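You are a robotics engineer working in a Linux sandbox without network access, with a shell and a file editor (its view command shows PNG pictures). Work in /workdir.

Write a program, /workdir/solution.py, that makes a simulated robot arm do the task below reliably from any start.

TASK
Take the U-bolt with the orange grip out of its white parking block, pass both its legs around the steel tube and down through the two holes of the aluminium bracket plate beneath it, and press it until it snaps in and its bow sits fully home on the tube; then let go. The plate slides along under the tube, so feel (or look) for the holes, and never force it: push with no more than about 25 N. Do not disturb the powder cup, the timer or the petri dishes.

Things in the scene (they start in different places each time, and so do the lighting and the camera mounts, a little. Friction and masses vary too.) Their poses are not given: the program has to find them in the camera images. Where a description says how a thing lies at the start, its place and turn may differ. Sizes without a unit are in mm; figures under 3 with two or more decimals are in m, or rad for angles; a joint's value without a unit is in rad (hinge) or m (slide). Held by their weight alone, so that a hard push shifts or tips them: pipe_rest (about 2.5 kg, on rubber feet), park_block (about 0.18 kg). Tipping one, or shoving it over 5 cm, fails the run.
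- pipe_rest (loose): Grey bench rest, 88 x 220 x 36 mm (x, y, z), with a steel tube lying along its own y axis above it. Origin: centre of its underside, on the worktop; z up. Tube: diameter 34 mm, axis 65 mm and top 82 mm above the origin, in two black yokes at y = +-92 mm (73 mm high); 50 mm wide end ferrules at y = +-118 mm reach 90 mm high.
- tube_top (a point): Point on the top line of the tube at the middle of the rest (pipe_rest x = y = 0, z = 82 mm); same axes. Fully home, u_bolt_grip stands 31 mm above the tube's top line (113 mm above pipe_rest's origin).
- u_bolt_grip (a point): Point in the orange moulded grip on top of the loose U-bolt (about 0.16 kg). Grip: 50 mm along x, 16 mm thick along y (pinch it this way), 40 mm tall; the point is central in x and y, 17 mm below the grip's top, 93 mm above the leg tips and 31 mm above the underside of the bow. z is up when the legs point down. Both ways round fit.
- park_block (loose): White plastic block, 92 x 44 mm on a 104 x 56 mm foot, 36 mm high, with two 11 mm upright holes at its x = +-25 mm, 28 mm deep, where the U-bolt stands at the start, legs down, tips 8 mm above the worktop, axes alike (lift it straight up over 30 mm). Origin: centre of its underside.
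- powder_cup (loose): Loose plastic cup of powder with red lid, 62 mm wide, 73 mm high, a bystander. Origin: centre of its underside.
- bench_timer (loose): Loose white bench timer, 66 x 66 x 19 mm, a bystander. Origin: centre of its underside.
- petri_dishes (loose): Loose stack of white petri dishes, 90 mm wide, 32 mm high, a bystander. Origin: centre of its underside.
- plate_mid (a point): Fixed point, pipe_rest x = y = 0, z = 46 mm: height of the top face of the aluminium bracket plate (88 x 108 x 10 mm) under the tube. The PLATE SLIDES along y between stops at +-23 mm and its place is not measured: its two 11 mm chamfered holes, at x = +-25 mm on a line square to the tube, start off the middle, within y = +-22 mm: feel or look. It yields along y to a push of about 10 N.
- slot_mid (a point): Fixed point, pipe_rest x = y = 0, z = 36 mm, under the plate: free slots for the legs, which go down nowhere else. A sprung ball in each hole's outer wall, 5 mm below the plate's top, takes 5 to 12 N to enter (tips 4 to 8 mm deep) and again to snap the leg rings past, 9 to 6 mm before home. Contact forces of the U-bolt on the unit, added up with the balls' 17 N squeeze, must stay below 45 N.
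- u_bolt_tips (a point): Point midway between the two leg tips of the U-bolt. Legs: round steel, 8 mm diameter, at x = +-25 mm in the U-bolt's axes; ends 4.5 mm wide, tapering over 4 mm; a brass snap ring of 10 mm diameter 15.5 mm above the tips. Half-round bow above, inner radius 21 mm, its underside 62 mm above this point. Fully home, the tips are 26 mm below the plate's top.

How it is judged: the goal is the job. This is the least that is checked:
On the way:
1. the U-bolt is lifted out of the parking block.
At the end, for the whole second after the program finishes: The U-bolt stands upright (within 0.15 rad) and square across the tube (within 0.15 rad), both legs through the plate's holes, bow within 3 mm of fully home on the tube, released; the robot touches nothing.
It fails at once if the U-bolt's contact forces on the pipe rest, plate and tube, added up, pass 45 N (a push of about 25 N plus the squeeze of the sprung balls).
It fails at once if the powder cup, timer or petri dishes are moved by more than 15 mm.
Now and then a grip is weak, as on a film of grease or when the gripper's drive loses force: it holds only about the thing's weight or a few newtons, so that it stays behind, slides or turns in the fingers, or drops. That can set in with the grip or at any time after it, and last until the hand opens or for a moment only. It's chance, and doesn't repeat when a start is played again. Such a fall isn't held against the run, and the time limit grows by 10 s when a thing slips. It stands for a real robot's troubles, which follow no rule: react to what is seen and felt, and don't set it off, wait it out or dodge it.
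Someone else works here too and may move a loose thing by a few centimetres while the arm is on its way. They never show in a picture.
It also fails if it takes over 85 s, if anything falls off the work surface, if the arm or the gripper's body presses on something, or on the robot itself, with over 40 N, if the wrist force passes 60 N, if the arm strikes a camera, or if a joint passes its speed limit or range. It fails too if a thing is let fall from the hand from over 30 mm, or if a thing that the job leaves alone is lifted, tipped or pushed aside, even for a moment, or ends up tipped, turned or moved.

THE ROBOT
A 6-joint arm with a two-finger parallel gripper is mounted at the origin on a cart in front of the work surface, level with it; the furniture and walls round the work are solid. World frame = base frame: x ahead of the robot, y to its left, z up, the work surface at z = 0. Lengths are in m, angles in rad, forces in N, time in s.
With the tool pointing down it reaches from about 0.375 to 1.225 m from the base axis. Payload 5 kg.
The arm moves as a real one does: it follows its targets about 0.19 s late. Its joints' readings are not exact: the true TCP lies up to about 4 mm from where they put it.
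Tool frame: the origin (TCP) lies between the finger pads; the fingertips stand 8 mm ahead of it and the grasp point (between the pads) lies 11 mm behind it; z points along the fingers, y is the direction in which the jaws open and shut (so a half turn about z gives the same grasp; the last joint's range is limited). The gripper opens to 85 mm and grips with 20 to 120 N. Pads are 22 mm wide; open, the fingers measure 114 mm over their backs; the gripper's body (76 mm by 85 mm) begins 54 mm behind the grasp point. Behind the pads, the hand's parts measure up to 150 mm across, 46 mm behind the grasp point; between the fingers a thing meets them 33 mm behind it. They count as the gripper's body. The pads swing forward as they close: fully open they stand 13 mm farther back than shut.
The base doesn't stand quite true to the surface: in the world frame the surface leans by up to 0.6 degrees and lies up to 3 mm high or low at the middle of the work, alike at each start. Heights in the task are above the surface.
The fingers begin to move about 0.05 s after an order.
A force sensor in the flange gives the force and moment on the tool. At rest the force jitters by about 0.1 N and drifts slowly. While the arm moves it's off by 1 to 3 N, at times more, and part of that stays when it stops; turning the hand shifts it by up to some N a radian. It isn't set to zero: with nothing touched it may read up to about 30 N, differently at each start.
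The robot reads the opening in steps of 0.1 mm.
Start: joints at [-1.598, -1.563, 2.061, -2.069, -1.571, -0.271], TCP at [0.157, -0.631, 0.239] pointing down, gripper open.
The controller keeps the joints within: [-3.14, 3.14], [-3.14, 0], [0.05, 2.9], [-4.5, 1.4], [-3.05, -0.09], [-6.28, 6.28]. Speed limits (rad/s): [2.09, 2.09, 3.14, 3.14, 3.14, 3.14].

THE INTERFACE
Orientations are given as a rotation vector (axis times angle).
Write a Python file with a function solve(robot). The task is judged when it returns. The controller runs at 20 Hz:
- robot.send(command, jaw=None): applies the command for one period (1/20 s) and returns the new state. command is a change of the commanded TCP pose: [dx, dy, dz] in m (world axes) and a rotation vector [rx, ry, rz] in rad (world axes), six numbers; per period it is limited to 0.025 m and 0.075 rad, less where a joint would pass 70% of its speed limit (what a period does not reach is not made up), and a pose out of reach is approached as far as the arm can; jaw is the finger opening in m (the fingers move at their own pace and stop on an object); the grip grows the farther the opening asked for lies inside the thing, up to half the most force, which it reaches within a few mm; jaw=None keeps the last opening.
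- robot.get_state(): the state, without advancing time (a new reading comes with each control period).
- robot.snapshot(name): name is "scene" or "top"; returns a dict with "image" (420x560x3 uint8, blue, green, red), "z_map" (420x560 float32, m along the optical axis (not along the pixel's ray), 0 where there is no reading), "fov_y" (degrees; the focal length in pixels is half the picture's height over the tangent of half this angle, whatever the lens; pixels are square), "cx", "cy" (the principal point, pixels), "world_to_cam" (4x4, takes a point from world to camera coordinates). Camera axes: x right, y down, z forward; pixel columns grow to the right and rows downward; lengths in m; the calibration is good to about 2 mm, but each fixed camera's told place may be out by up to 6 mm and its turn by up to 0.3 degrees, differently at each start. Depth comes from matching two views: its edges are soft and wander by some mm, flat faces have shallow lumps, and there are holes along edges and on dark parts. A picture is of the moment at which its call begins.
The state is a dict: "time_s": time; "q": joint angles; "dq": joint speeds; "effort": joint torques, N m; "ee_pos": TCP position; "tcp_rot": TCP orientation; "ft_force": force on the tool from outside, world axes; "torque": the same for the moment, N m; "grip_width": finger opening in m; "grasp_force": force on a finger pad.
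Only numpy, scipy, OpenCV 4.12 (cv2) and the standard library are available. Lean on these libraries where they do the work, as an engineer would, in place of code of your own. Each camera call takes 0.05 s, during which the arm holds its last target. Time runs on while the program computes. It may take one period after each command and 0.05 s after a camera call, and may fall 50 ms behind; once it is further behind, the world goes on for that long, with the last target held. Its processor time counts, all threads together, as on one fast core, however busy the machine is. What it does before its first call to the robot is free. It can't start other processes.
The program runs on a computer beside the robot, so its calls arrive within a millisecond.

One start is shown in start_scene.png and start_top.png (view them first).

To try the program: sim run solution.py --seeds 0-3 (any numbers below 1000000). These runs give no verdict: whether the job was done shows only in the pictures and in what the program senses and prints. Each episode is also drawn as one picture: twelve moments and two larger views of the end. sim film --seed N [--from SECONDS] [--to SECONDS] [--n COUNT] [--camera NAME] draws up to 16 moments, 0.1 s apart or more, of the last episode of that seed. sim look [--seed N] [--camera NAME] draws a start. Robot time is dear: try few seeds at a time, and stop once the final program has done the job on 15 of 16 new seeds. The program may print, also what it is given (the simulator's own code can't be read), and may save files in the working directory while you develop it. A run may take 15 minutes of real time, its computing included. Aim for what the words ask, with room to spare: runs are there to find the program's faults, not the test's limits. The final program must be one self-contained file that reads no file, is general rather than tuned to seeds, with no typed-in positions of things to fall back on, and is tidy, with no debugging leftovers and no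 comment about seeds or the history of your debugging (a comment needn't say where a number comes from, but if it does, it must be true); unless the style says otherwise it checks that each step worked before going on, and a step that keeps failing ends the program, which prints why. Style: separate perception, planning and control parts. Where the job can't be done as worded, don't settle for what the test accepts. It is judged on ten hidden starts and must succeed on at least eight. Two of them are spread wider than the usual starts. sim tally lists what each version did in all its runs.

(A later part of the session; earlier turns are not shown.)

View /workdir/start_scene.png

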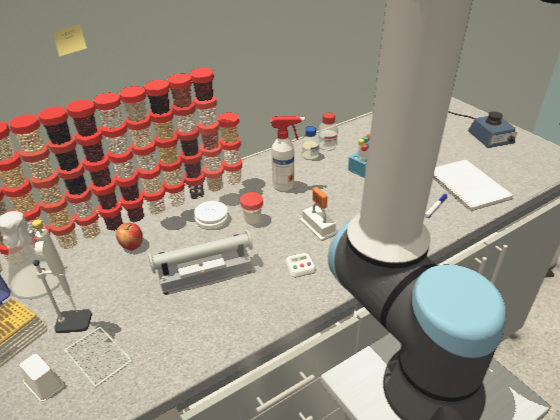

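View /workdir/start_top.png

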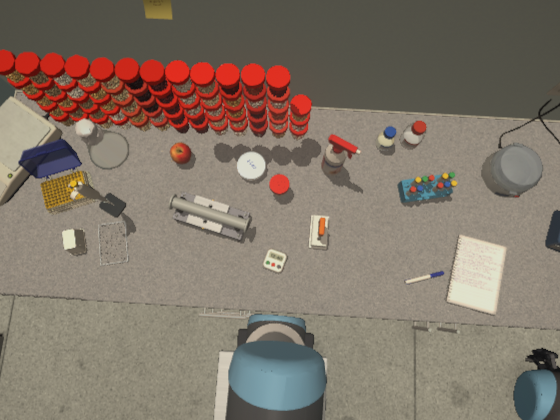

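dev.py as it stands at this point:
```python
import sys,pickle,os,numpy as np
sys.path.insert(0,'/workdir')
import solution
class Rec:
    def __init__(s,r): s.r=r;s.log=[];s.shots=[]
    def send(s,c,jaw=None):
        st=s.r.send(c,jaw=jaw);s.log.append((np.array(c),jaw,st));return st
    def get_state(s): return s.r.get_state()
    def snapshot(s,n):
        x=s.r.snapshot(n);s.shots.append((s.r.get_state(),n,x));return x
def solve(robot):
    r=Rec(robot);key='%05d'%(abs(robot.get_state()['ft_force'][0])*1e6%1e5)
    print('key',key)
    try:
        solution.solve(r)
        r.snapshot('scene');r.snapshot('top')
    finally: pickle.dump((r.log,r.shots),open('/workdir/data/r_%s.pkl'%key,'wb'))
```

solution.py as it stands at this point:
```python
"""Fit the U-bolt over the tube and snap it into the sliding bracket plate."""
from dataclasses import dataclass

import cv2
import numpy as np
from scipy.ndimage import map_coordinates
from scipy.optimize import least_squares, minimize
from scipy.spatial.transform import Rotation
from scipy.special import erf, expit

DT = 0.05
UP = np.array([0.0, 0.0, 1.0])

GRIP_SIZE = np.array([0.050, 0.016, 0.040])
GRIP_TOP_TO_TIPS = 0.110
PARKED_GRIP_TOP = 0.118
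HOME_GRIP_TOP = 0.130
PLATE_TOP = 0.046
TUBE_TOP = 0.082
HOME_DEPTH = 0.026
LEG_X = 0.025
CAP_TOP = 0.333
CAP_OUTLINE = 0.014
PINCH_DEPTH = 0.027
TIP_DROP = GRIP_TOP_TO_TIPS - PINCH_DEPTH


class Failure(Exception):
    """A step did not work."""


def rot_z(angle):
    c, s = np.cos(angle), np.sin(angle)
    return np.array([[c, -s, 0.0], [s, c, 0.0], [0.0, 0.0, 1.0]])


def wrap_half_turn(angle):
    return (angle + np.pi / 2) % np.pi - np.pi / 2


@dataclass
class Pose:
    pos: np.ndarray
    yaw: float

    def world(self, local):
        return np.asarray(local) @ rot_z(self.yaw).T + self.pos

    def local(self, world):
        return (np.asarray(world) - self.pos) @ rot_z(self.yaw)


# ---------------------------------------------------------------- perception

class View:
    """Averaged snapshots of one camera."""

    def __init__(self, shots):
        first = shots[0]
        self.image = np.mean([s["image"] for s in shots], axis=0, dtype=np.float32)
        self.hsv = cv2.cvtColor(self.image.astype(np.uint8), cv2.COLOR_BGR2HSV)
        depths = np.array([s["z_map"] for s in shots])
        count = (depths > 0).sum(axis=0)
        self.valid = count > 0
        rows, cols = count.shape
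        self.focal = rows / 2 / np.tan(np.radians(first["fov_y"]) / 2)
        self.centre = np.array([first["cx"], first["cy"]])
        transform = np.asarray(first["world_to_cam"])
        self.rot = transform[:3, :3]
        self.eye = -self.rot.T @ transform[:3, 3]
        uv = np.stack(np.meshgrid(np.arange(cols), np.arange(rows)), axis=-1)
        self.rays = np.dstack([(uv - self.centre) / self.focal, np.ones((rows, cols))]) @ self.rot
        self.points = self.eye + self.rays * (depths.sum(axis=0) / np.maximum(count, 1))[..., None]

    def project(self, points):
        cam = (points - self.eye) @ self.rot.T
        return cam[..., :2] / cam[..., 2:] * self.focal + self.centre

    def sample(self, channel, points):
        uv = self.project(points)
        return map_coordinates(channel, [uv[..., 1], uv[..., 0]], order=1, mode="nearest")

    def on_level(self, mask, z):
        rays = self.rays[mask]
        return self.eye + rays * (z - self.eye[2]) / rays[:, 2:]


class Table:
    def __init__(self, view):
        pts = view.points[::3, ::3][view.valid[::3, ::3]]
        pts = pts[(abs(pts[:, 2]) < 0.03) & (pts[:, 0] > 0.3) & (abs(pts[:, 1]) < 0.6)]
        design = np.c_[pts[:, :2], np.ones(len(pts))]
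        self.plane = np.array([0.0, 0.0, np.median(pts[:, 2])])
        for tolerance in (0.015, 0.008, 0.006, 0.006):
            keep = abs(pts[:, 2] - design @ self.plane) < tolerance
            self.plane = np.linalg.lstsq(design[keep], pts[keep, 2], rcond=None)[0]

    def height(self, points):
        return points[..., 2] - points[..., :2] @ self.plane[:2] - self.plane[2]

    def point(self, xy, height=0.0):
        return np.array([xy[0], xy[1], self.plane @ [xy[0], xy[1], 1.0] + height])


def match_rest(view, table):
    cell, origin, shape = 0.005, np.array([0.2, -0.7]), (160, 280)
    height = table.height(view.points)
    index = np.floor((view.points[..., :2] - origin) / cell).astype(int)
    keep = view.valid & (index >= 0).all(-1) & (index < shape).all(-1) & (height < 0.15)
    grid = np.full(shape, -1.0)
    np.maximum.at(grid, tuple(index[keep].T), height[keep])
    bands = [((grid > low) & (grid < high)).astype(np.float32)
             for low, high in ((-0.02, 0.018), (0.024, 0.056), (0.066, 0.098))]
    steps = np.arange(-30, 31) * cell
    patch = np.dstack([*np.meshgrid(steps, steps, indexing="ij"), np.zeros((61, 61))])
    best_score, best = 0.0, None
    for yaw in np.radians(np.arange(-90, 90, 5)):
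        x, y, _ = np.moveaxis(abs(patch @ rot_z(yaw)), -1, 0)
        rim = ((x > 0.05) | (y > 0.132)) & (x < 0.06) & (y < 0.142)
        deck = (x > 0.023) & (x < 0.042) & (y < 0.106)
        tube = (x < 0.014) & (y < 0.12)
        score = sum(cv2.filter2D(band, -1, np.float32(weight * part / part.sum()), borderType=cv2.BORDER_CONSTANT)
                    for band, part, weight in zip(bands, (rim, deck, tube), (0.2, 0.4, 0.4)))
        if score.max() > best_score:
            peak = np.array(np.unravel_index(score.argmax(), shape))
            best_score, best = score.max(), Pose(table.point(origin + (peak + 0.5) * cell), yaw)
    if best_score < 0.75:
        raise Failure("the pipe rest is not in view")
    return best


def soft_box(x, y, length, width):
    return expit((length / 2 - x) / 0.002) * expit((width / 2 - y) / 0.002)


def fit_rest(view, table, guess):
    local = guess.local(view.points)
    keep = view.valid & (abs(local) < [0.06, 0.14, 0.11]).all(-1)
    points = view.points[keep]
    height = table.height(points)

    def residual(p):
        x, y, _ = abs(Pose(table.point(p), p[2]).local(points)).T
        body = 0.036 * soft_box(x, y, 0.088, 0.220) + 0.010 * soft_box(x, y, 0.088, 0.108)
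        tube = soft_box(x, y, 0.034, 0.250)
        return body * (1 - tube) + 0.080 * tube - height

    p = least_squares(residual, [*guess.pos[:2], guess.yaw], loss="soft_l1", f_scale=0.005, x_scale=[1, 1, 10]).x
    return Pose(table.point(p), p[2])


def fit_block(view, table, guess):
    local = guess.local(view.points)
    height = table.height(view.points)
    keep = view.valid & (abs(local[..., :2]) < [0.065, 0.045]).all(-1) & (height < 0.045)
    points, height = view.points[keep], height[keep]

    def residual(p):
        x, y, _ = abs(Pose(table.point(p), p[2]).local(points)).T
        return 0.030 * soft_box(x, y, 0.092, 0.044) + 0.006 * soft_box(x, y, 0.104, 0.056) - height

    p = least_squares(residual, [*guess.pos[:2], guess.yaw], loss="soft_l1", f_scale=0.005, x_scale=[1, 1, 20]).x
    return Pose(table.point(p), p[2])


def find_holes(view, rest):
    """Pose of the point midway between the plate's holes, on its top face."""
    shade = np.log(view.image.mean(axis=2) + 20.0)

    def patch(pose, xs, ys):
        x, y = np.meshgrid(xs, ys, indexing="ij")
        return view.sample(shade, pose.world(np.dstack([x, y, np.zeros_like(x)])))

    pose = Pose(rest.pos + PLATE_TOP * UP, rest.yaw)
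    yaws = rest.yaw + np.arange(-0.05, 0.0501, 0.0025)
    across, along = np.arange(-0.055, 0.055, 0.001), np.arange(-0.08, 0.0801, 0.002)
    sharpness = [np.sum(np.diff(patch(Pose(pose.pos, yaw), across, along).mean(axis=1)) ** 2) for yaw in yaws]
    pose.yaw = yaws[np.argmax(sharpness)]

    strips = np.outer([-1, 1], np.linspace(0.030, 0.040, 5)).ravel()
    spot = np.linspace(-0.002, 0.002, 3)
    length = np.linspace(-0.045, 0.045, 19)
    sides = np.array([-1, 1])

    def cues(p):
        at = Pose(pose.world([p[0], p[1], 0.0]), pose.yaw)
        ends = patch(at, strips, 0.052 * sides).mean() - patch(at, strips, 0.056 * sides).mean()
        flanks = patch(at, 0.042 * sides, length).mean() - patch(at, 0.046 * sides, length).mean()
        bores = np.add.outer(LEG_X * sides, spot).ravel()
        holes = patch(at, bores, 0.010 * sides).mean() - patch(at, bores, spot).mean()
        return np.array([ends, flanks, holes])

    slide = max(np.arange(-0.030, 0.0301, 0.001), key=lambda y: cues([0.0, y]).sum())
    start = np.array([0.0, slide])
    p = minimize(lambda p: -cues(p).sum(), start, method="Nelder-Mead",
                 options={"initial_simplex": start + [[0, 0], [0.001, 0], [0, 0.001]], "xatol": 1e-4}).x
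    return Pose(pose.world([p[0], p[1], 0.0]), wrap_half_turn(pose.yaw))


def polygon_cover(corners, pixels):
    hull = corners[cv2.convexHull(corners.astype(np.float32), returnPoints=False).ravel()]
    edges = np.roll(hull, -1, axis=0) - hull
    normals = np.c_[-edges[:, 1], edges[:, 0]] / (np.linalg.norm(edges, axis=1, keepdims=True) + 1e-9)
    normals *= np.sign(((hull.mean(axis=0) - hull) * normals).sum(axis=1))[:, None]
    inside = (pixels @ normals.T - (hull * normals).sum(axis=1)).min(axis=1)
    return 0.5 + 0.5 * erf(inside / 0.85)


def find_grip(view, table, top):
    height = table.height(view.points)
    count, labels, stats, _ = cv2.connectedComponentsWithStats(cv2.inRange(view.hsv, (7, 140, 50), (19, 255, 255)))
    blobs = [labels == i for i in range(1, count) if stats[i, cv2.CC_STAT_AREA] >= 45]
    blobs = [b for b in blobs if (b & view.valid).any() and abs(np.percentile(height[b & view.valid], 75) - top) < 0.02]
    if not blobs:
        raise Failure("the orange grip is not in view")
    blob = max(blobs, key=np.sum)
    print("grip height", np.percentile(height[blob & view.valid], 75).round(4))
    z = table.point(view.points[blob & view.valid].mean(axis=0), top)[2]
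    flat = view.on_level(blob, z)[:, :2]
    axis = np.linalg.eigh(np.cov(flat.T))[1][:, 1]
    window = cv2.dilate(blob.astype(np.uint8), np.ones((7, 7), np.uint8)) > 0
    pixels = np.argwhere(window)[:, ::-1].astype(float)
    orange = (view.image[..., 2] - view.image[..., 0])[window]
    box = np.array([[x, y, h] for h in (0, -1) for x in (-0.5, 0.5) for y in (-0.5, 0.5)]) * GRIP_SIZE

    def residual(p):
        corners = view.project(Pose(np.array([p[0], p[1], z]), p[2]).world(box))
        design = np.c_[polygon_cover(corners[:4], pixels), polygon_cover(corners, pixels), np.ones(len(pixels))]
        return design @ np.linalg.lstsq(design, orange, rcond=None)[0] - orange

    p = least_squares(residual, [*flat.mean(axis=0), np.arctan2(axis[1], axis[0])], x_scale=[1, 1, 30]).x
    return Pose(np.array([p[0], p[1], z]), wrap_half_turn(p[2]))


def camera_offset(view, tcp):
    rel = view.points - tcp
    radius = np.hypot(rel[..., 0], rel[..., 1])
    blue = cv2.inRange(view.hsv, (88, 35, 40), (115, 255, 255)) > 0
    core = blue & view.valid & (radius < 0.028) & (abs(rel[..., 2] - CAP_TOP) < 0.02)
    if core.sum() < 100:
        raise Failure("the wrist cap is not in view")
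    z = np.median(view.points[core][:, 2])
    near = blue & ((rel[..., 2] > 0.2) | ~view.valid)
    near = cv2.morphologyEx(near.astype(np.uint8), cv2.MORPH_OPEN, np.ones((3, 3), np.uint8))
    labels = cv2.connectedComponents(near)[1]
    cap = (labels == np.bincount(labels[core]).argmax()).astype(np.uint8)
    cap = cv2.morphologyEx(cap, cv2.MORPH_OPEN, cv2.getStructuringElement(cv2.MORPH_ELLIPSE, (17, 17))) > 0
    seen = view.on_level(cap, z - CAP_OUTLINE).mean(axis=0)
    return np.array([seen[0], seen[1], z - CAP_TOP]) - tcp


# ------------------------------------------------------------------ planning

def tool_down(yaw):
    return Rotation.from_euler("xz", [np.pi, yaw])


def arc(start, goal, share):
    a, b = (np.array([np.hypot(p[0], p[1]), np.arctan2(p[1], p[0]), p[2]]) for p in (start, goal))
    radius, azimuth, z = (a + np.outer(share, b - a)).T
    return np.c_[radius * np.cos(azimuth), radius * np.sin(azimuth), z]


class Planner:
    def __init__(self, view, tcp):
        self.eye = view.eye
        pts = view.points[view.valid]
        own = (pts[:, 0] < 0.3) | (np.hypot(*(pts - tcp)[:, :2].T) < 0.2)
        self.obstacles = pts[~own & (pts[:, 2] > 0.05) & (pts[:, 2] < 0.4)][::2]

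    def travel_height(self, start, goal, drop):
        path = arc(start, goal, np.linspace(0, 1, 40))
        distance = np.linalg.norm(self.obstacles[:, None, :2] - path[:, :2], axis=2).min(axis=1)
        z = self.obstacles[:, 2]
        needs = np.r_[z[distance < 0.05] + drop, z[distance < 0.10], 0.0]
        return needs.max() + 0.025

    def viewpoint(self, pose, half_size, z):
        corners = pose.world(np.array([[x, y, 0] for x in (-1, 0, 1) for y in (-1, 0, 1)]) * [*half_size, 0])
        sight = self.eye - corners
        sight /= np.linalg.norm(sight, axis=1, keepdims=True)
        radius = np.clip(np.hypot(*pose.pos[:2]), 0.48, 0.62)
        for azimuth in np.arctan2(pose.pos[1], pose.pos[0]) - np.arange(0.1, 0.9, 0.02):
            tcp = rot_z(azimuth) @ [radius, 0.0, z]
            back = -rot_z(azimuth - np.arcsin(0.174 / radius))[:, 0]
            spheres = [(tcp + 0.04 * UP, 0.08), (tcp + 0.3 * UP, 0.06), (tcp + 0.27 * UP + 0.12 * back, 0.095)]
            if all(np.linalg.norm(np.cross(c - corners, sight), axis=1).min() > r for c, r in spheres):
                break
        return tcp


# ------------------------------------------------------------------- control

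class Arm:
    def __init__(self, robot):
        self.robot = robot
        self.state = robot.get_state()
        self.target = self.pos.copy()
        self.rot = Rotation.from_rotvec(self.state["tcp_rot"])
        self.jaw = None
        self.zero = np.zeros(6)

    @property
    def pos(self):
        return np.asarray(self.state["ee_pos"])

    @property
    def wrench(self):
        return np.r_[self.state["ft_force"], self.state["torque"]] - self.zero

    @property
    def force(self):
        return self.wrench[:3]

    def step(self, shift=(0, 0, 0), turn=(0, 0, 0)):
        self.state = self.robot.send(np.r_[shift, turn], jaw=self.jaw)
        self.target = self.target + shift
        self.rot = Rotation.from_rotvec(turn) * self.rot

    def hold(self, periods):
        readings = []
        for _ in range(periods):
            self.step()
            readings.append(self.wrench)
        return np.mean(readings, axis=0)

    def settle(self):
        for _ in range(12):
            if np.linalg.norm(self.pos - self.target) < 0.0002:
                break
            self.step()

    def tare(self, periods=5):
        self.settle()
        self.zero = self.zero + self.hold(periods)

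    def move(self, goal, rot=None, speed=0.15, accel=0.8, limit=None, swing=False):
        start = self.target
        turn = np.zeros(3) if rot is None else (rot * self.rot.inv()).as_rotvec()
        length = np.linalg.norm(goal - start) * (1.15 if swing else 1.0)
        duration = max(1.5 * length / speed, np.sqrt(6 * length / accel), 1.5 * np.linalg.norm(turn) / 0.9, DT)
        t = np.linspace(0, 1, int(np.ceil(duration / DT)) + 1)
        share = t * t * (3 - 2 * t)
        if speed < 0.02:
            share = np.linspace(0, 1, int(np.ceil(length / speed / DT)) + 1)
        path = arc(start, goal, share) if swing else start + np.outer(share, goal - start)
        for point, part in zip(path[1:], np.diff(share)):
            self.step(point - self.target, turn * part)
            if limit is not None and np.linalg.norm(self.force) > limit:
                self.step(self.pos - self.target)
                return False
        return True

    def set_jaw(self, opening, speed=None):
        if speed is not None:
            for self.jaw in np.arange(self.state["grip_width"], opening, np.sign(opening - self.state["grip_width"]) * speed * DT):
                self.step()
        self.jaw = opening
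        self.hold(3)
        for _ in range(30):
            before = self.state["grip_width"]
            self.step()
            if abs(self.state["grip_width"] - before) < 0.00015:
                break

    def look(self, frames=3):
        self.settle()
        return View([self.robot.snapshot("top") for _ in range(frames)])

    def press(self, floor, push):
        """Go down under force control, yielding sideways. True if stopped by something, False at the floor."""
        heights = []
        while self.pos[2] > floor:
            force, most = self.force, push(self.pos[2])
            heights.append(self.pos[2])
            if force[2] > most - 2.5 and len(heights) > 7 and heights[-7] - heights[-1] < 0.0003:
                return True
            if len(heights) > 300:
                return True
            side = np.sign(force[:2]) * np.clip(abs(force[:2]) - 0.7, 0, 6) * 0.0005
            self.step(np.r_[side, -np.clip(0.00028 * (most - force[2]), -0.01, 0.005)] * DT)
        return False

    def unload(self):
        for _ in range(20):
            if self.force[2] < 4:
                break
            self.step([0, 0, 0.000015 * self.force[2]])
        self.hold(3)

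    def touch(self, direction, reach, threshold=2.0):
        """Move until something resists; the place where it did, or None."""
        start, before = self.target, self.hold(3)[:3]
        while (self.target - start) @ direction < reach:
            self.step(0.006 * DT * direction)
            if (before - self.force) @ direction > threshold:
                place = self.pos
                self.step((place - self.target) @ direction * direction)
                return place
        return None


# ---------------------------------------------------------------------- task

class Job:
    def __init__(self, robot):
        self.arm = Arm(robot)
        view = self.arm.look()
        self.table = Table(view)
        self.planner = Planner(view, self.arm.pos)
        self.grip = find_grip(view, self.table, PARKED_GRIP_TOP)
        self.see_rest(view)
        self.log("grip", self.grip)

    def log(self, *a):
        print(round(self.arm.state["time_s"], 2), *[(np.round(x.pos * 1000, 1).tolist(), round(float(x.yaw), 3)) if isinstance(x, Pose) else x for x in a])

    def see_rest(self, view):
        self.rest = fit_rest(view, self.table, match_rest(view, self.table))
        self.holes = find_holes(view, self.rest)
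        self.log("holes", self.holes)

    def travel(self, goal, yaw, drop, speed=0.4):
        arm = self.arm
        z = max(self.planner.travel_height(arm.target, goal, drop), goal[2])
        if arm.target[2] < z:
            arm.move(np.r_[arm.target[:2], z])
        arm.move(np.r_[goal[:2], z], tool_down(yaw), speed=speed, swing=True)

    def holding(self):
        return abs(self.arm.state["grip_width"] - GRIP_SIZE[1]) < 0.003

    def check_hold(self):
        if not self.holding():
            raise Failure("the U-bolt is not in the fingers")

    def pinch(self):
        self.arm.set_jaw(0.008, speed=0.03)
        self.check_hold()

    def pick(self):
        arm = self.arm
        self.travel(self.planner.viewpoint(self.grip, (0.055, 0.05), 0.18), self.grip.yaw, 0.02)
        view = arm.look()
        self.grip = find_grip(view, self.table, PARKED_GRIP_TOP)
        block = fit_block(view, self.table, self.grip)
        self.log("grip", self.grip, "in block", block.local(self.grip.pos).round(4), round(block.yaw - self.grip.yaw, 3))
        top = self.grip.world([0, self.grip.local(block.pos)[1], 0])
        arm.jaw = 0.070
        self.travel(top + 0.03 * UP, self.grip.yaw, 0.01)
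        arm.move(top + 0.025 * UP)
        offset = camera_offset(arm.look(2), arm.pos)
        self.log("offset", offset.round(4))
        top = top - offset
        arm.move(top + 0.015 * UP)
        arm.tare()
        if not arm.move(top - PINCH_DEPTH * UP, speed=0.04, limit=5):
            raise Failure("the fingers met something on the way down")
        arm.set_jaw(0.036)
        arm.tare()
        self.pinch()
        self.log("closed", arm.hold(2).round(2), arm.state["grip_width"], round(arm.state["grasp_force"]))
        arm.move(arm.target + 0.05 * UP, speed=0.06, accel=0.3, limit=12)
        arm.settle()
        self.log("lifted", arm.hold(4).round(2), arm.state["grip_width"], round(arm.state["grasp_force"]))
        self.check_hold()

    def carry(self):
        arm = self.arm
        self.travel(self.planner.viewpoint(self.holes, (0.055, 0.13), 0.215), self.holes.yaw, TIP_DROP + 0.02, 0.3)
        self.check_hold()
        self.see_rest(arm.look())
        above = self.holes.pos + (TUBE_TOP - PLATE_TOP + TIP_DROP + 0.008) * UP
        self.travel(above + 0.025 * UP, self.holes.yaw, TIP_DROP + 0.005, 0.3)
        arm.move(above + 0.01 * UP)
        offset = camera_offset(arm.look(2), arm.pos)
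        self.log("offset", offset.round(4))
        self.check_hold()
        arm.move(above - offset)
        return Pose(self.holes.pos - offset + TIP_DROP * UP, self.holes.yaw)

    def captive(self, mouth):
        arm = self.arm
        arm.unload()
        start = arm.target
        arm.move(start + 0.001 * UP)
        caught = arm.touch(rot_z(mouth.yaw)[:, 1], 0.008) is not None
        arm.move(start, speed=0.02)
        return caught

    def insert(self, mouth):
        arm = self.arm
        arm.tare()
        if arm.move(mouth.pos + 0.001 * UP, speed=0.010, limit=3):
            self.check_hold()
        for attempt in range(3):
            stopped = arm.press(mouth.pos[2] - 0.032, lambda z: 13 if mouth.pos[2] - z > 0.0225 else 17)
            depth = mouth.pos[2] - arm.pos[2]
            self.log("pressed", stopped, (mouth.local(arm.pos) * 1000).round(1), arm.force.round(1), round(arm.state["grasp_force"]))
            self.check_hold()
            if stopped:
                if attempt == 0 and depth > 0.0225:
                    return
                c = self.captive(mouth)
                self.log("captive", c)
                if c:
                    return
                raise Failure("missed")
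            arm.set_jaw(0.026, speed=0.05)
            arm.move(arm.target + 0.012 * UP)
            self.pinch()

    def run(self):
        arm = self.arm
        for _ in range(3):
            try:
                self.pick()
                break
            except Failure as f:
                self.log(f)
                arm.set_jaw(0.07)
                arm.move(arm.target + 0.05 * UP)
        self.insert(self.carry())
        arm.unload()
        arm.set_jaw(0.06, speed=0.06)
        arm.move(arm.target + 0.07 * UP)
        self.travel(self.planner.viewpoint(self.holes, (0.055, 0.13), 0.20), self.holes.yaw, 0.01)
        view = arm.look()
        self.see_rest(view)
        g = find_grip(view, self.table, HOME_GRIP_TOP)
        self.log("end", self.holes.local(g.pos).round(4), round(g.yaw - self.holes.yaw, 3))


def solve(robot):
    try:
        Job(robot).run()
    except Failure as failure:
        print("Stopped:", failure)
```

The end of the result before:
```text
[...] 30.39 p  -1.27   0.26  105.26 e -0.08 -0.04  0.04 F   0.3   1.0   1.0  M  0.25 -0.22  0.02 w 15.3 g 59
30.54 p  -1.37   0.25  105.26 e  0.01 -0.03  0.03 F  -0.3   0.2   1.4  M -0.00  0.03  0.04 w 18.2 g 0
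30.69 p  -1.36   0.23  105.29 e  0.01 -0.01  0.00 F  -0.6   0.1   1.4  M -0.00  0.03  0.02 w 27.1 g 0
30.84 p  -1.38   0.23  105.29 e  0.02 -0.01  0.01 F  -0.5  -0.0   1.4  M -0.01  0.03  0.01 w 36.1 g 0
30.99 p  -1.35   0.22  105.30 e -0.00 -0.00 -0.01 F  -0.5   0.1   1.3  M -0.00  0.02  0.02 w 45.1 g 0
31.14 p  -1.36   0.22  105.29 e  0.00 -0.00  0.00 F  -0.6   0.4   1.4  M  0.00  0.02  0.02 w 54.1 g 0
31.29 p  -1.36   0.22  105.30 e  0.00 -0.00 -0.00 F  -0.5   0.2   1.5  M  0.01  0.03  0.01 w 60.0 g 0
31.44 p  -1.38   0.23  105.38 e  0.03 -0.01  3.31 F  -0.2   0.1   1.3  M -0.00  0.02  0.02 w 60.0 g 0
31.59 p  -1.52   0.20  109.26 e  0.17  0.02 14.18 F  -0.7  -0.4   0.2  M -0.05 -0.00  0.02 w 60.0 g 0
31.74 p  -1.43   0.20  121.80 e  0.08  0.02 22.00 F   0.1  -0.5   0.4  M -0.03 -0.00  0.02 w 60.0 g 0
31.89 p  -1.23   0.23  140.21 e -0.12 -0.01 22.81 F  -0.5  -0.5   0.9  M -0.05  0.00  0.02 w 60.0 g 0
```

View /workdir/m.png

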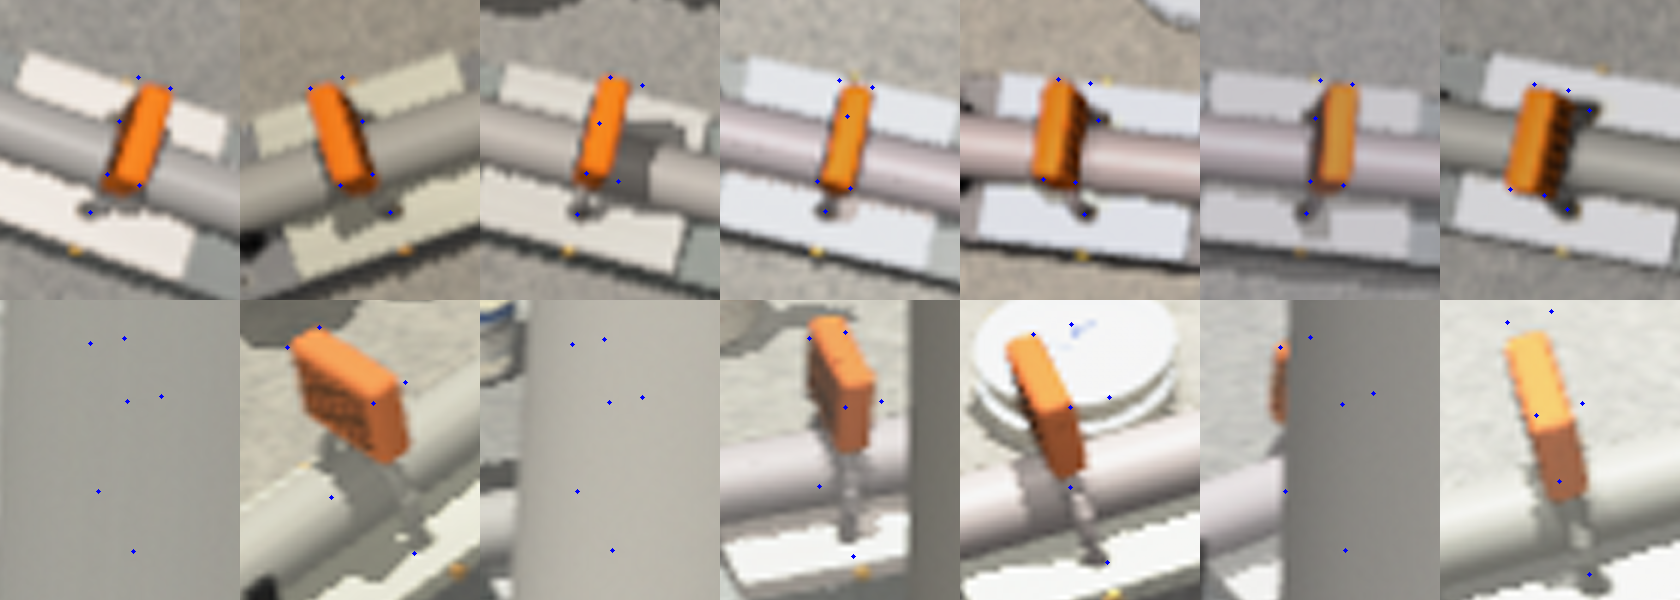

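```bash
cd /workdir; python3 - <<'E'
s=open('solution.py').read()
i=s.index('# ------------------------------------------------------------------ planning')
s=s[:i]+'''# ------------------------------------------------------------------ planning

@dataclass
class Hold:
    """How the hand holds the U-bolt, in the bolt's axes with the origin between its tips."""
    rot: Rotation
    tcp: np.ndarray
    width: float

    def tool_rot(self, yaw):
        return Rotation.from_euler("z", yaw) * self.rot


TOP_HOLD = Hold(Rotation.from_euler("x", np.pi), TIP_DROP * UP, GRIP_SIZE[1])


def arc(start, goal, share):
    """Points on a path that swings round the base instead of cutting past it."""
    a, b = (np.array([np.hypot(p[0], p[1]), np.arctan2(p[1], p[0]), p[2]]) for p in (start, goal))
    radius, azimuth, z = (a + np.outer(share, b - a)).T
    return np.c_[radius * np.cos(azimuth), radius * np.sin(azimuth), z]


def trapezoid(speed, accel):
    """Share of a move done after each period, for limits given in moves per s and per s^2."""
    speed = min(speed, np.sqrt(accel))
    periods = int(np.ceil((1 / speed + speed / accel) / DT))
    t = (np.arange(periods) + 0.5) * DT
    share = np.cumsum(np.minimum(speed, accel * np.minimum(t, t[::-1])))
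    return share / share[-1]


def outline(pose, length, width):
    """Nine points spread over a level rectangle round the pose."""
    return pose.world([[x * length, y * width, 0] for x in (-0.5, 0, 0.5) for y in (-0.5, 0, 0.5)])


class Planner:
    """Chooses safe heights and viewpoints from the first picture of the bench."""

    def __init__(self, view, tcp, grip):
        self.eye = view.eye
        pts = view.points[view.valid]
        robot = (pts[:, 0] < 0.3) | (pts[:, 2] > 0.4) | (np.hypot(*(pts - tcp)[:, :2].T) < 0.2)
        bolt = np.hypot(*(pts - grip.pos)[:, :2].T) < 0.04
        self.obstacles = pts[~robot & ~bolt & (pts[:, 2] > 0.05)][::2]

    def travel_height(self, start, goal, hang):
        """TCP height that clears the bench along the way, with something hanging `hang` below it."""
        path = arc(start, goal, np.linspace(0, 1, 30))
        distance = cKDTree(path[:, :2]).query(self.obstacles[:, :2], distance_upper_bound=0.1)[0]
        z = self.obstacles[:, 2]
        return np.r_[z[distance < 0.05] + hang, z[distance < 0.1], HOME_GRIP_TOP + 0.01, TUBE_TOP + hang].max() + 0.025

    def viewpoint(self, points, z):
        """Nearest TCP place, clockwise of the points, from which the wrist hides none of them."""
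        sight = self.eye - points
        sight /= np.linalg.norm(sight, axis=1, keepdims=True)
        radius = np.clip(np.hypot(*points.mean(axis=0)[:2]), 0.48, 0.60)
        for azimuth in np.arctan2(points[:, 1], points[:, 0]).min() - np.arange(0.0, 0.7, 0.02):
            tcp = rot_z(azimuth) @ [radius, 0.0, z]
            inward = -rot_z(azimuth - np.arcsin(WRIST_SIDESTEP / radius))[:, 0]
            spheres = [(tcp + 0.04 * UP, 0.07), (tcp + 0.3 * UP, 0.06), (tcp + 0.27 * UP + 0.12 * inward, 0.085)]
            if all(np.linalg.norm(np.cross(c - points, sight), axis=1).min() > r for c, r in spheres):
                break
        return tcp


# ------------------------------------------------------------------- control

class Arm:
    """Motion, force and gripper primitives. `target` and `rot` follow the commanded TCP pose."""

    def __init__(self, robot):
        self.robot = robot
        self.state = robot.get_state()
        self.target = self.pos.copy()
        self.rot = Rotation.from_rotvec(self.state["tcp_rot"])
        self.jaw = None
        self.zero = np.array(self.state["ft_force"])

    @property
    def pos(self):
        return np.asarray(self.state["ee_pos"])

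    @property
    def force(self):
        return self.state["ft_force"] - self.zero

    @property
    def width(self):
        return self.state["grip_width"]

    def step(self, shift=(0, 0, 0), turn=(0, 0, 0)):
        self.state = self.robot.send(np.r_[shift, turn], jaw=self.jaw)
        self.target = self.target + shift
        self.rot = Rotation.from_rotvec(turn) * self.rot

    def wait(self, periods):
        """Stand still; returns the mean force."""
        readings = []
        for _ in range(periods):
            self.step()
            readings.append(self.force)
        return np.mean(readings, axis=0)

    def settle(self):
        for _ in range(12):
            if np.linalg.norm(self.pos - self.target) < 0.0005:
                return
            self.step()
        if np.linalg.norm(self.pos - self.target) > 0.004:
            self.target, self.rot = self.pos.copy(), Rotation.from_rotvec(self.state["tcp_rot"])
            raise Failure("the arm did not reach its target")

    def tare(self):
        self.settle()
        self.zero = self.zero + self.wait(4)

    def look(self, frames=3):
        self.settle()
        return View([self.robot.snapshot("top") for _ in range(frames)])

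    def try_move(self, goal, rot=None, speed=0.15, accel=0.7, limit=20.0, swing=False):
        """Move to the goal; stops and returns False if the force changes by more than `limit`."""
        start, before = self.target, self.force
        turn = np.zeros(3) if rot is None else (rot * self.rot.inv()).as_rotvec()
        length, angle = np.linalg.norm(goal - start) + 1e-6, np.linalg.norm(turn) + 1e-6
        share = trapezoid(min(speed / length, 1.1 / angle), min(accel / length, 2.5 / angle))
        path = arc(start, goal, share) if swing else start + np.outer(share, goal - start)
        for point, part in zip(path, np.diff(share, prepend=0.0)):
            self.step(point - self.target, turn * part)
            if np.linalg.norm(self.force - before) > limit:
                self.halt()
                return False
        return True

    def move(self, goal, rot=None, **options):
        if not self.try_move(goal, rot, **options):
            raise Failure("the hand met something on its way")

    def halt(self):
        """Take back the part of the command that the arm has not yet followed."""
        for _ in range(3):
            behind = self.pos - self.target
            self.step(behind * min(1.0, 0.024 / (np.linalg.norm(behind) + 1e-9)))
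            if np.linalg.norm(behind) < 0.024:
                break

    def set_jaw(self, opening, speed=0.1):
        periods = int(abs(opening - self.width) / speed / DT) + 1
        for self.jaw in np.linspace(self.width, opening, periods + 1)[1:]:
            self.step()
        self.wait(2)
        for _ in range(20):
            before = self.width
            self.step()
            if abs(self.width - before) < 0.00015:
                break

    def sink_rate(self, push):
        """Downward speed that brings the upward contact force to `push` without overshooting much."""
        return np.clip(0.0003 * (push - self.force[2]), -0.01, 0.005)

    def press(self, floor, push, level=-np.inf, last_push=0.0):
        """Sink under force control, yielding sideways, with `last_push` in place of `push` below `level`.

        Returns True when something stops the hand, False when it gets down to `floor`.
        """
        heights = []
        while self.pos[2] > floor:
            heights.append(self.pos[2])
            most = push if self.pos[2] > level else last_push
            stalled = len(heights) > 7 and heights[-7] - heights[-1] < 0.0003
            if (stalled and self.force[2] > most - 2.5) or len(heights) > 400:
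                return True
            side = np.sign(self.force[:2]) * np.clip(abs(self.force[:2]) - 0.6, 0, 6) * 0.0005
            self.step(np.r_[side, -self.sink_rate(most)] * DT)
        return False

    def unload(self):
        """Ease off until the hand barely presses down."""
        for _ in range(20):
            if self.force[2] < 5:
                break
            self.step(0.000015 * self.force[2] * UP)
        self.wait(3)

    def touch(self, direction, reach):
        """Feel along a direction; returns where the hand met resistance, or None."""
        start, before = self.target, self.wait(3)
        while (self.target - start) @ direction < reach:
            self.step(0.006 * DT * direction)
            if (before - self.force) @ direction > 2.5:
                place = self.pos
                self.step((place - self.target) @ direction * direction)
                return place
        return None

    def slide(self, direction, reach):
        """Slide with a light downward push; returns True if the support drops away or something catches."""
        start = self.target
        while (self.target - start) @ direction < reach:
            self.step((0.007 * direction - self.sink_rate(5.0) * UP) * DT)
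            if self.force[2] < 1.0 or self.force @ direction < -6.0:
                return True
        return False


# ---------------------------------------------------------------------- task

class Job:
    def __init__(self, robot):
        self.arm = Arm(robot)
        view = self.arm.look()
        self.table = Table(view)
        self.grip = find_grip(view, self.table, PARKED_GRIP_TOP)
        self.holes = locate_holes(view, self.table)
        self.planner = Planner(view, self.arm.pos, self.grip)
        self.hold = None
        self.offset = np.zeros(3)

    def report(self, *text):
        print(f"{self.arm.state['time_s']:5.1f} s ", *[(np.round(x.pos * 1000, 1).tolist(), round(float(x.yaw), 3)) if isinstance(x, Pose) else x for x in text])

    def check_hold(self):
        if self.hold and abs(self.arm.width - self.hold.width) > 0.003:
            self.hold = None
            raise Failure("the U-bolt is not between the fingers")

    def travel(self, goal, rot=None):
        arm = self.arm
        hang = self.hold.tcp[2] + 0.01 if self.hold else 0.01
        z = max(self.planner.travel_height(arm.target, goal, hang), goal[2])
        if arm.target[2] < z - 0.005:
            arm.move(np.r_[arm.target[:2], z])
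        arm.move(np.r_[goal[:2], z], rot, speed=0.35, swing=True)
        self.check_hold()

    def look_at(self, points):
        self.travel(self.planner.viewpoint(points, self.arm.target[2]))
        return self.arm.look()

    def arrive(self, above, rot):
        self.travel(above, rot)
        self.arm.move(above)
        if (rot.apply(UP) @ UP) < -0.999:
            self.offset = camera_offset(self.arm.look(2), self.arm.pos)
            self.report("offset", self.offset.round(4))

    def pinch(self, hold):
        self.arm.set_jaw(hold.width - 0.008, speed=0.035)
        self.hold = hold
        self.check_hold()

    def grasp_from_above(self, top):
        arm = self.arm
        arm.jaw = 0.070
        self.travel(top.pos + 0.02 * UP, TOP_HOLD.tool_rot(top.yaw))
        arm.move(top.pos + 0.018 * UP)
        arm.settle()
        arm.move(top.pos - PINCH_DEPTH * UP, speed=0.04, limit=5.0)
        arm.set_jaw(0.038)
        arm.tare()
        self.pinch(TOP_HOLD)

    def pick_from_block(self):
        arm = self.arm
        self.arrive(self.grip.pos + 0.03 * UP, TOP_HOLD.tool_rot(self.grip.yaw))
        view = self.look_at(outline(self.grip, 0.14, 0.12))
        self.grip = find_grip(view, self.table, PARKED_GRIP_TOP)
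        block = fit_block(view, self.table, self.grip)
        self.report("grip", self.grip, "in block", block.local(self.grip.pos).round(4))
        top = self.grip.world([0, self.grip.local(block.pos)[1], 0])
        self.grasp_from_above(Pose(top - self.offset, self.grip.yaw))
        arm.move(arm.target + 0.05 * UP, speed=0.06, accel=0.3, limit=12.0)
        self.report("lifted", arm.wait(4).round(2), arm.width, round(arm.state["grasp_force"]))
        self.check_hold()

    def captive(self):
        arm = self.arm
        arm.unload()
        start = arm.target
        arm.move(start + 0.001 * UP)
        caught = arm.touch(rot_z(self.holes.yaw)[:, 1], 0.006) is not None
        arm.move(start + 0.001 * UP, speed=0.02)
        self.report("captive", caught)
        return caught

    def feel_for_holes(self):
        arm = self.arm
        across, along, _ = rot_z(self.holes.yaw).T
        arm.move(arm.target + 0.001 * UP)
        sides = [arm.touch(across, 0.012), arm.touch(-across, 0.018)]
        if any(side is None for side in sides):
            raise Failure("the legs do not straddle the tube")
        centre = np.mean(sides, axis=0)
        self.report("gap", (sides[0] - sides[1]) @ across)
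        arm.move(centre, speed=0.02)
        arm.tare()
        if not arm.press(centre[2] - 0.005, 6.0):
            return
        if not (arm.slide(along, 0.011) or arm.slide(-along, 0.022)):
            raise Failure("no holes to be felt")

    def insert(self):
        arm, hold = self.arm, self.hold
        clear = (TUBE_TOP - PLATE_TOP + 0.035) * UP
        self.arrive(self.holes.world(hold.tcp) + clear, hold.tool_rot(self.holes.yaw))
        self.holes = locate_holes(self.look_at(outline(self.holes, 0.11, 0.26)), self.table)
        mouth = self.holes.world(hold.tcp) - self.offset
        self.report("holes", self.holes)
        self.travel(mouth + clear, hold.tool_rot(self.holes.yaw))
        arm.move(mouth + clear - 0.025 * UP, speed=0.06, limit=6.0)
        arm.tare()
        self.check_hold()
        arm.try_move(mouth + 0.001 * UP, speed=0.010, limit=3.0)
        searched = regripped = False
        while True:
            self.check_hold()
            stopped = arm.press(mouth[2] - HOME_DEPTH - 0.006, SNAP_PUSH, mouth[2] - HOME_DEPTH + 0.0035, HOME_PUSH)
            self.check_hold()
            depth = mouth[2] - arm.pos[2]
            self.report("pressed", stopped, (Pose(mouth, self.holes.yaw).local(arm.pos) * 1000).round(1), arm.force.round(1), round(arm.state["grasp_force"]))
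            if stopped and depth > HOME_DEPTH - 0.0035 and not regripped:
                return
            if not stopped and hold is TOP_HOLD and not regripped:
                regripped = True
                arm.set_jaw(0.028, speed=0.05)
                arm.move(arm.target + 0.012 * UP)
                self.pinch(hold)
            elif self.captive():
                return
            elif searched:
                raise Failure("the legs do not enter the holes")
            else:
                searched = True
                self.feel_for_holes()

    def release(self):
        arm = self.arm
        arm.unload()
        arm.set_jaw(arm.width + 0.03, speed=0.06)
        self.hold = None
        arm.move(arm.target - 0.06 * arm.rot.apply(UP))

    def run(self):
        self.pick_from_block()
        self.insert()
        self.release()
        for _ in range(2):
            view = self.look_at(outline(self.holes, 0.11, 0.26))
            self.holes = locate_holes(view, self.table)
            g = find_grip(view, self.table, HOME_GRIP_TOP)
            self.report("end", self.holes.local(g.pos).round(4), round(g.yaw - self.holes.yaw, 3))
            self.arm.wait(80)


def solve(robot):
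    try:
        Job(robot).run()
    except Failure as failure:
        print("Stopped:", failure)
'''
s=s.replace('''def polygon_cover''','''def locate_holes(view, table):
    return find_holes(view, fit_rest(view, table, match_rest(view, table)))


def polygon_cover''').replace("from scipy.spatial.transform","from scipy.spatial import cKDTree\nfrom scipy.spatial.transform").replace("PINCH_DEPTH = 0.027","WRIST_SIDESTEP = 0.174\nSNAP_PUSH = 17.0\nHOME_PUSH = 13.0\nPINCH_DEPTH = 0.027")
open('solution.py','w').write(s)
E
cat > dev.py <<'E'
import sys,pickle,os,json,numpy as np
sys.path.insert(0,'/workdir')
import solution as S
FAULTS=json.load(open('/workdir/faults.json'))
class Rec:
    def __init__(s,r,f): s.r=r;s.log=[];s.shots=[];s.f=f;s.t0=None;s.n=0;s.job=None;s.tg=None
    def send(s,c,jaw=None):
        st=s.r.get_state();f=s.f;j=s.job
        if 'drop' in f and j is not None:
            if s.t0 is None and j.hold and eval(f['drop'],{'p':st['ee_pos'],'j':j,'np':np,'c':c,'t':st['time_s']}):
                s.t0=st['time_s'];print('INJECT drop at',round(s.t0,2),st['ee_pos'].round(3))
            if s.t0 is not None and st['time_s']<s.t0+f.get('dur',.6): jaw=f.get('w',.018)
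        st=s.r.send(c,jaw=jaw);s.log.append((np.array(c),jaw,st));return st
    def get_state(s): return s.r.get_state()
    def snapshot(s,n):
        x=s.r.snapshot(n);s.shots.append((s.r.get_state(),n,x));return x
def solve(robot):
    key='%05d'%(abs(robot.get_state()['ft_force'][0])*1e6%1e5)
    f=FAULTS.get(key,{});r=Rec(robot,f);print('key',key,f)
    init=S.Job.__init__
    def i2(self,rb): init(self,rb);r.job=self
    S.Job.__init__=i2
    if 'bias' in f:
        lh=S.locate_holes;cnt=[0]
        def l2(*a):
            h=lh(*a)
            if r.job is not None and r.job.hold:
                cnt[0]+=1
                if cnt[0]<=f.get('nbias',9): h=S.Pose(h.world(f['bias']),h.yaw)
            return h
        S.locate_holes=l2
    try:
        S.solve(r)
        if f.get('peek'):
            a=r.job.arm;a.move(np.r_[a.target[:2],.25]);a.move(np.array([.3,-.5,.25]),speed=.4,swing=True);a.look()
        r.snapshot('scene');r.snapshot('top')
    finally: pickle.dump((r.log,r.shots),open('/workdir/data/r_%s.pkl'%key,'wb'))
E
cat > faults.json <<'E'
{"20087":{"drop":"p[1]>-0.1","peek":1},
 "18960":{"drop":"p[1]>0.1 and p[2]<0.16","peek":1},
 "87635":{"bias":[0.003,0.008,0]},
 "55152":{"drop":"p[1]>0.24","peek":1}}
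E
sim run dev.py --seeds 1,3,5,7 | grep -v drawn
```

```text
seed 1: ran (18.91 s, 0.36 s of it while the program computed)
  peaks (forces smoothed over 0.04 s; joint_speed as a share of its limit): {'wrist_N': 2.55, 'joint_speed': 0.34}
  printed:
    key 20087 {'drop': 'p[1]>-0.1', 'peek': 1}
    grip height 0.1128
      3.2 s  offset [-0.0034  0.0085 -0.003 ]
    grip height 0.1129
      5.1 s  grip ([559.3, -283.7, 115.8], -0.087) in block [ 0.0027 -0.0088  0.118 ]
     11.2 s  lifted [ 0.31  0.09 -2.04] 0.015300000000000001 58
    INJECT drop at 13.16 [ 0.628 -0.095  0.249]
    Stopped: the U-bolt is not between the fingers
seed 3: ran (38.6 s, 0.65 s of it while the program computed)
  peaks (forces smoothed over 0.04 s; joint_speed as a share of its limit): {'wrist_N': 17.09, 'joint_speed': 0.35}; upsets: ['pipe_rest was moved 25 mm at 13.1 s']
  printed:
    key 87635 {'bias': [0.003, 0.008, 0]}
    grip height 0.1144
      3.2 s  offset [ 0.0005 -0.0006  0.0017]
    grip height 0.1157
      5.1 s  grip ([434.6, -192.5, 117.9], -0.346) in block [-0.0028 -0.0075  0.118 ]
     11.3 s  lifted [-0.04 -0.23 -1.68] 0.015300000000000001 59
     14.2 s  offset [-0.0016 -0.0021 -0.0001]
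     16.4 s  holes ([428.1, 283.7, 44.3], 0.059)
     27.4 s  pressed True [  0.6   0.1 -10.2] [-2.8 -0.9 18.2] 65
     29.4 s  captive False
     30.8 s  gap 0.0005317190485630343
    Stopped: no holes to be felt
seed 5: ran (28.56 s, 0.71 s of it while the program computed)
  peaks (forces smoothed over 0.04 s; joint_speed as a share of its limit): {'wrist_N': 2.27, 'joint_speed': 0.34}
  printed:
    key 18960 {'drop': 'p[1]>0.1 and p[2]<0.16', 'peek': 1}
    grip height 0.1153
      3.2 s  offset [-0.0021  0.0031 -0.0007]
    grip height 0.1149
      4.9 s  grip ([556.7, -272.8, 119.4], -0.473) in block [-0.0021 -0.0053  0.118 ]
     11.1 s  lifted [-0.12 -0.1  -1.6 ] 0.015300000000000001 59
     14.0 s  offset [-0.0031  0.0007 -0.0008]
     15.8 s  holes ([580.7, 185.2, 47.7], -0.154)
    INJECT drop at 20.61 [0.584 0.185 0.16 ]
    Stopped: the U-bolt is not between the fingers
seed 7: ran (20.5 s, 0.4 s of it while the program computed)
  peaks (forces smoothed over 0.04 s; joint_speed as a share of its limit): {'wrist_N': 2.49, 'joint_speed': 0.34}
  printed:
    key 55152 {'drop': 'p[1]>0.24', 'peek': 1}
    grip height 0.1135
      3.3 s  offset [ 0.0006  0.0023 -0.0006]
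    grip height 0.1135
      5.2 s  grip ([571.2, -260.2, 116.3], 0.315) in block [ 0.0007 -0.0072  0.118 ]
     11.3 s  lifted [-0.18  0.19 -1.66] 0.015300000000000001 59
    INJECT drop at 13.85 [0.5   0.241 0.203]
     14.6 s  offset [-0.0033  0.0014 -0.0005]
    Stopped: the U-bolt is not between the fingers
4 run
```

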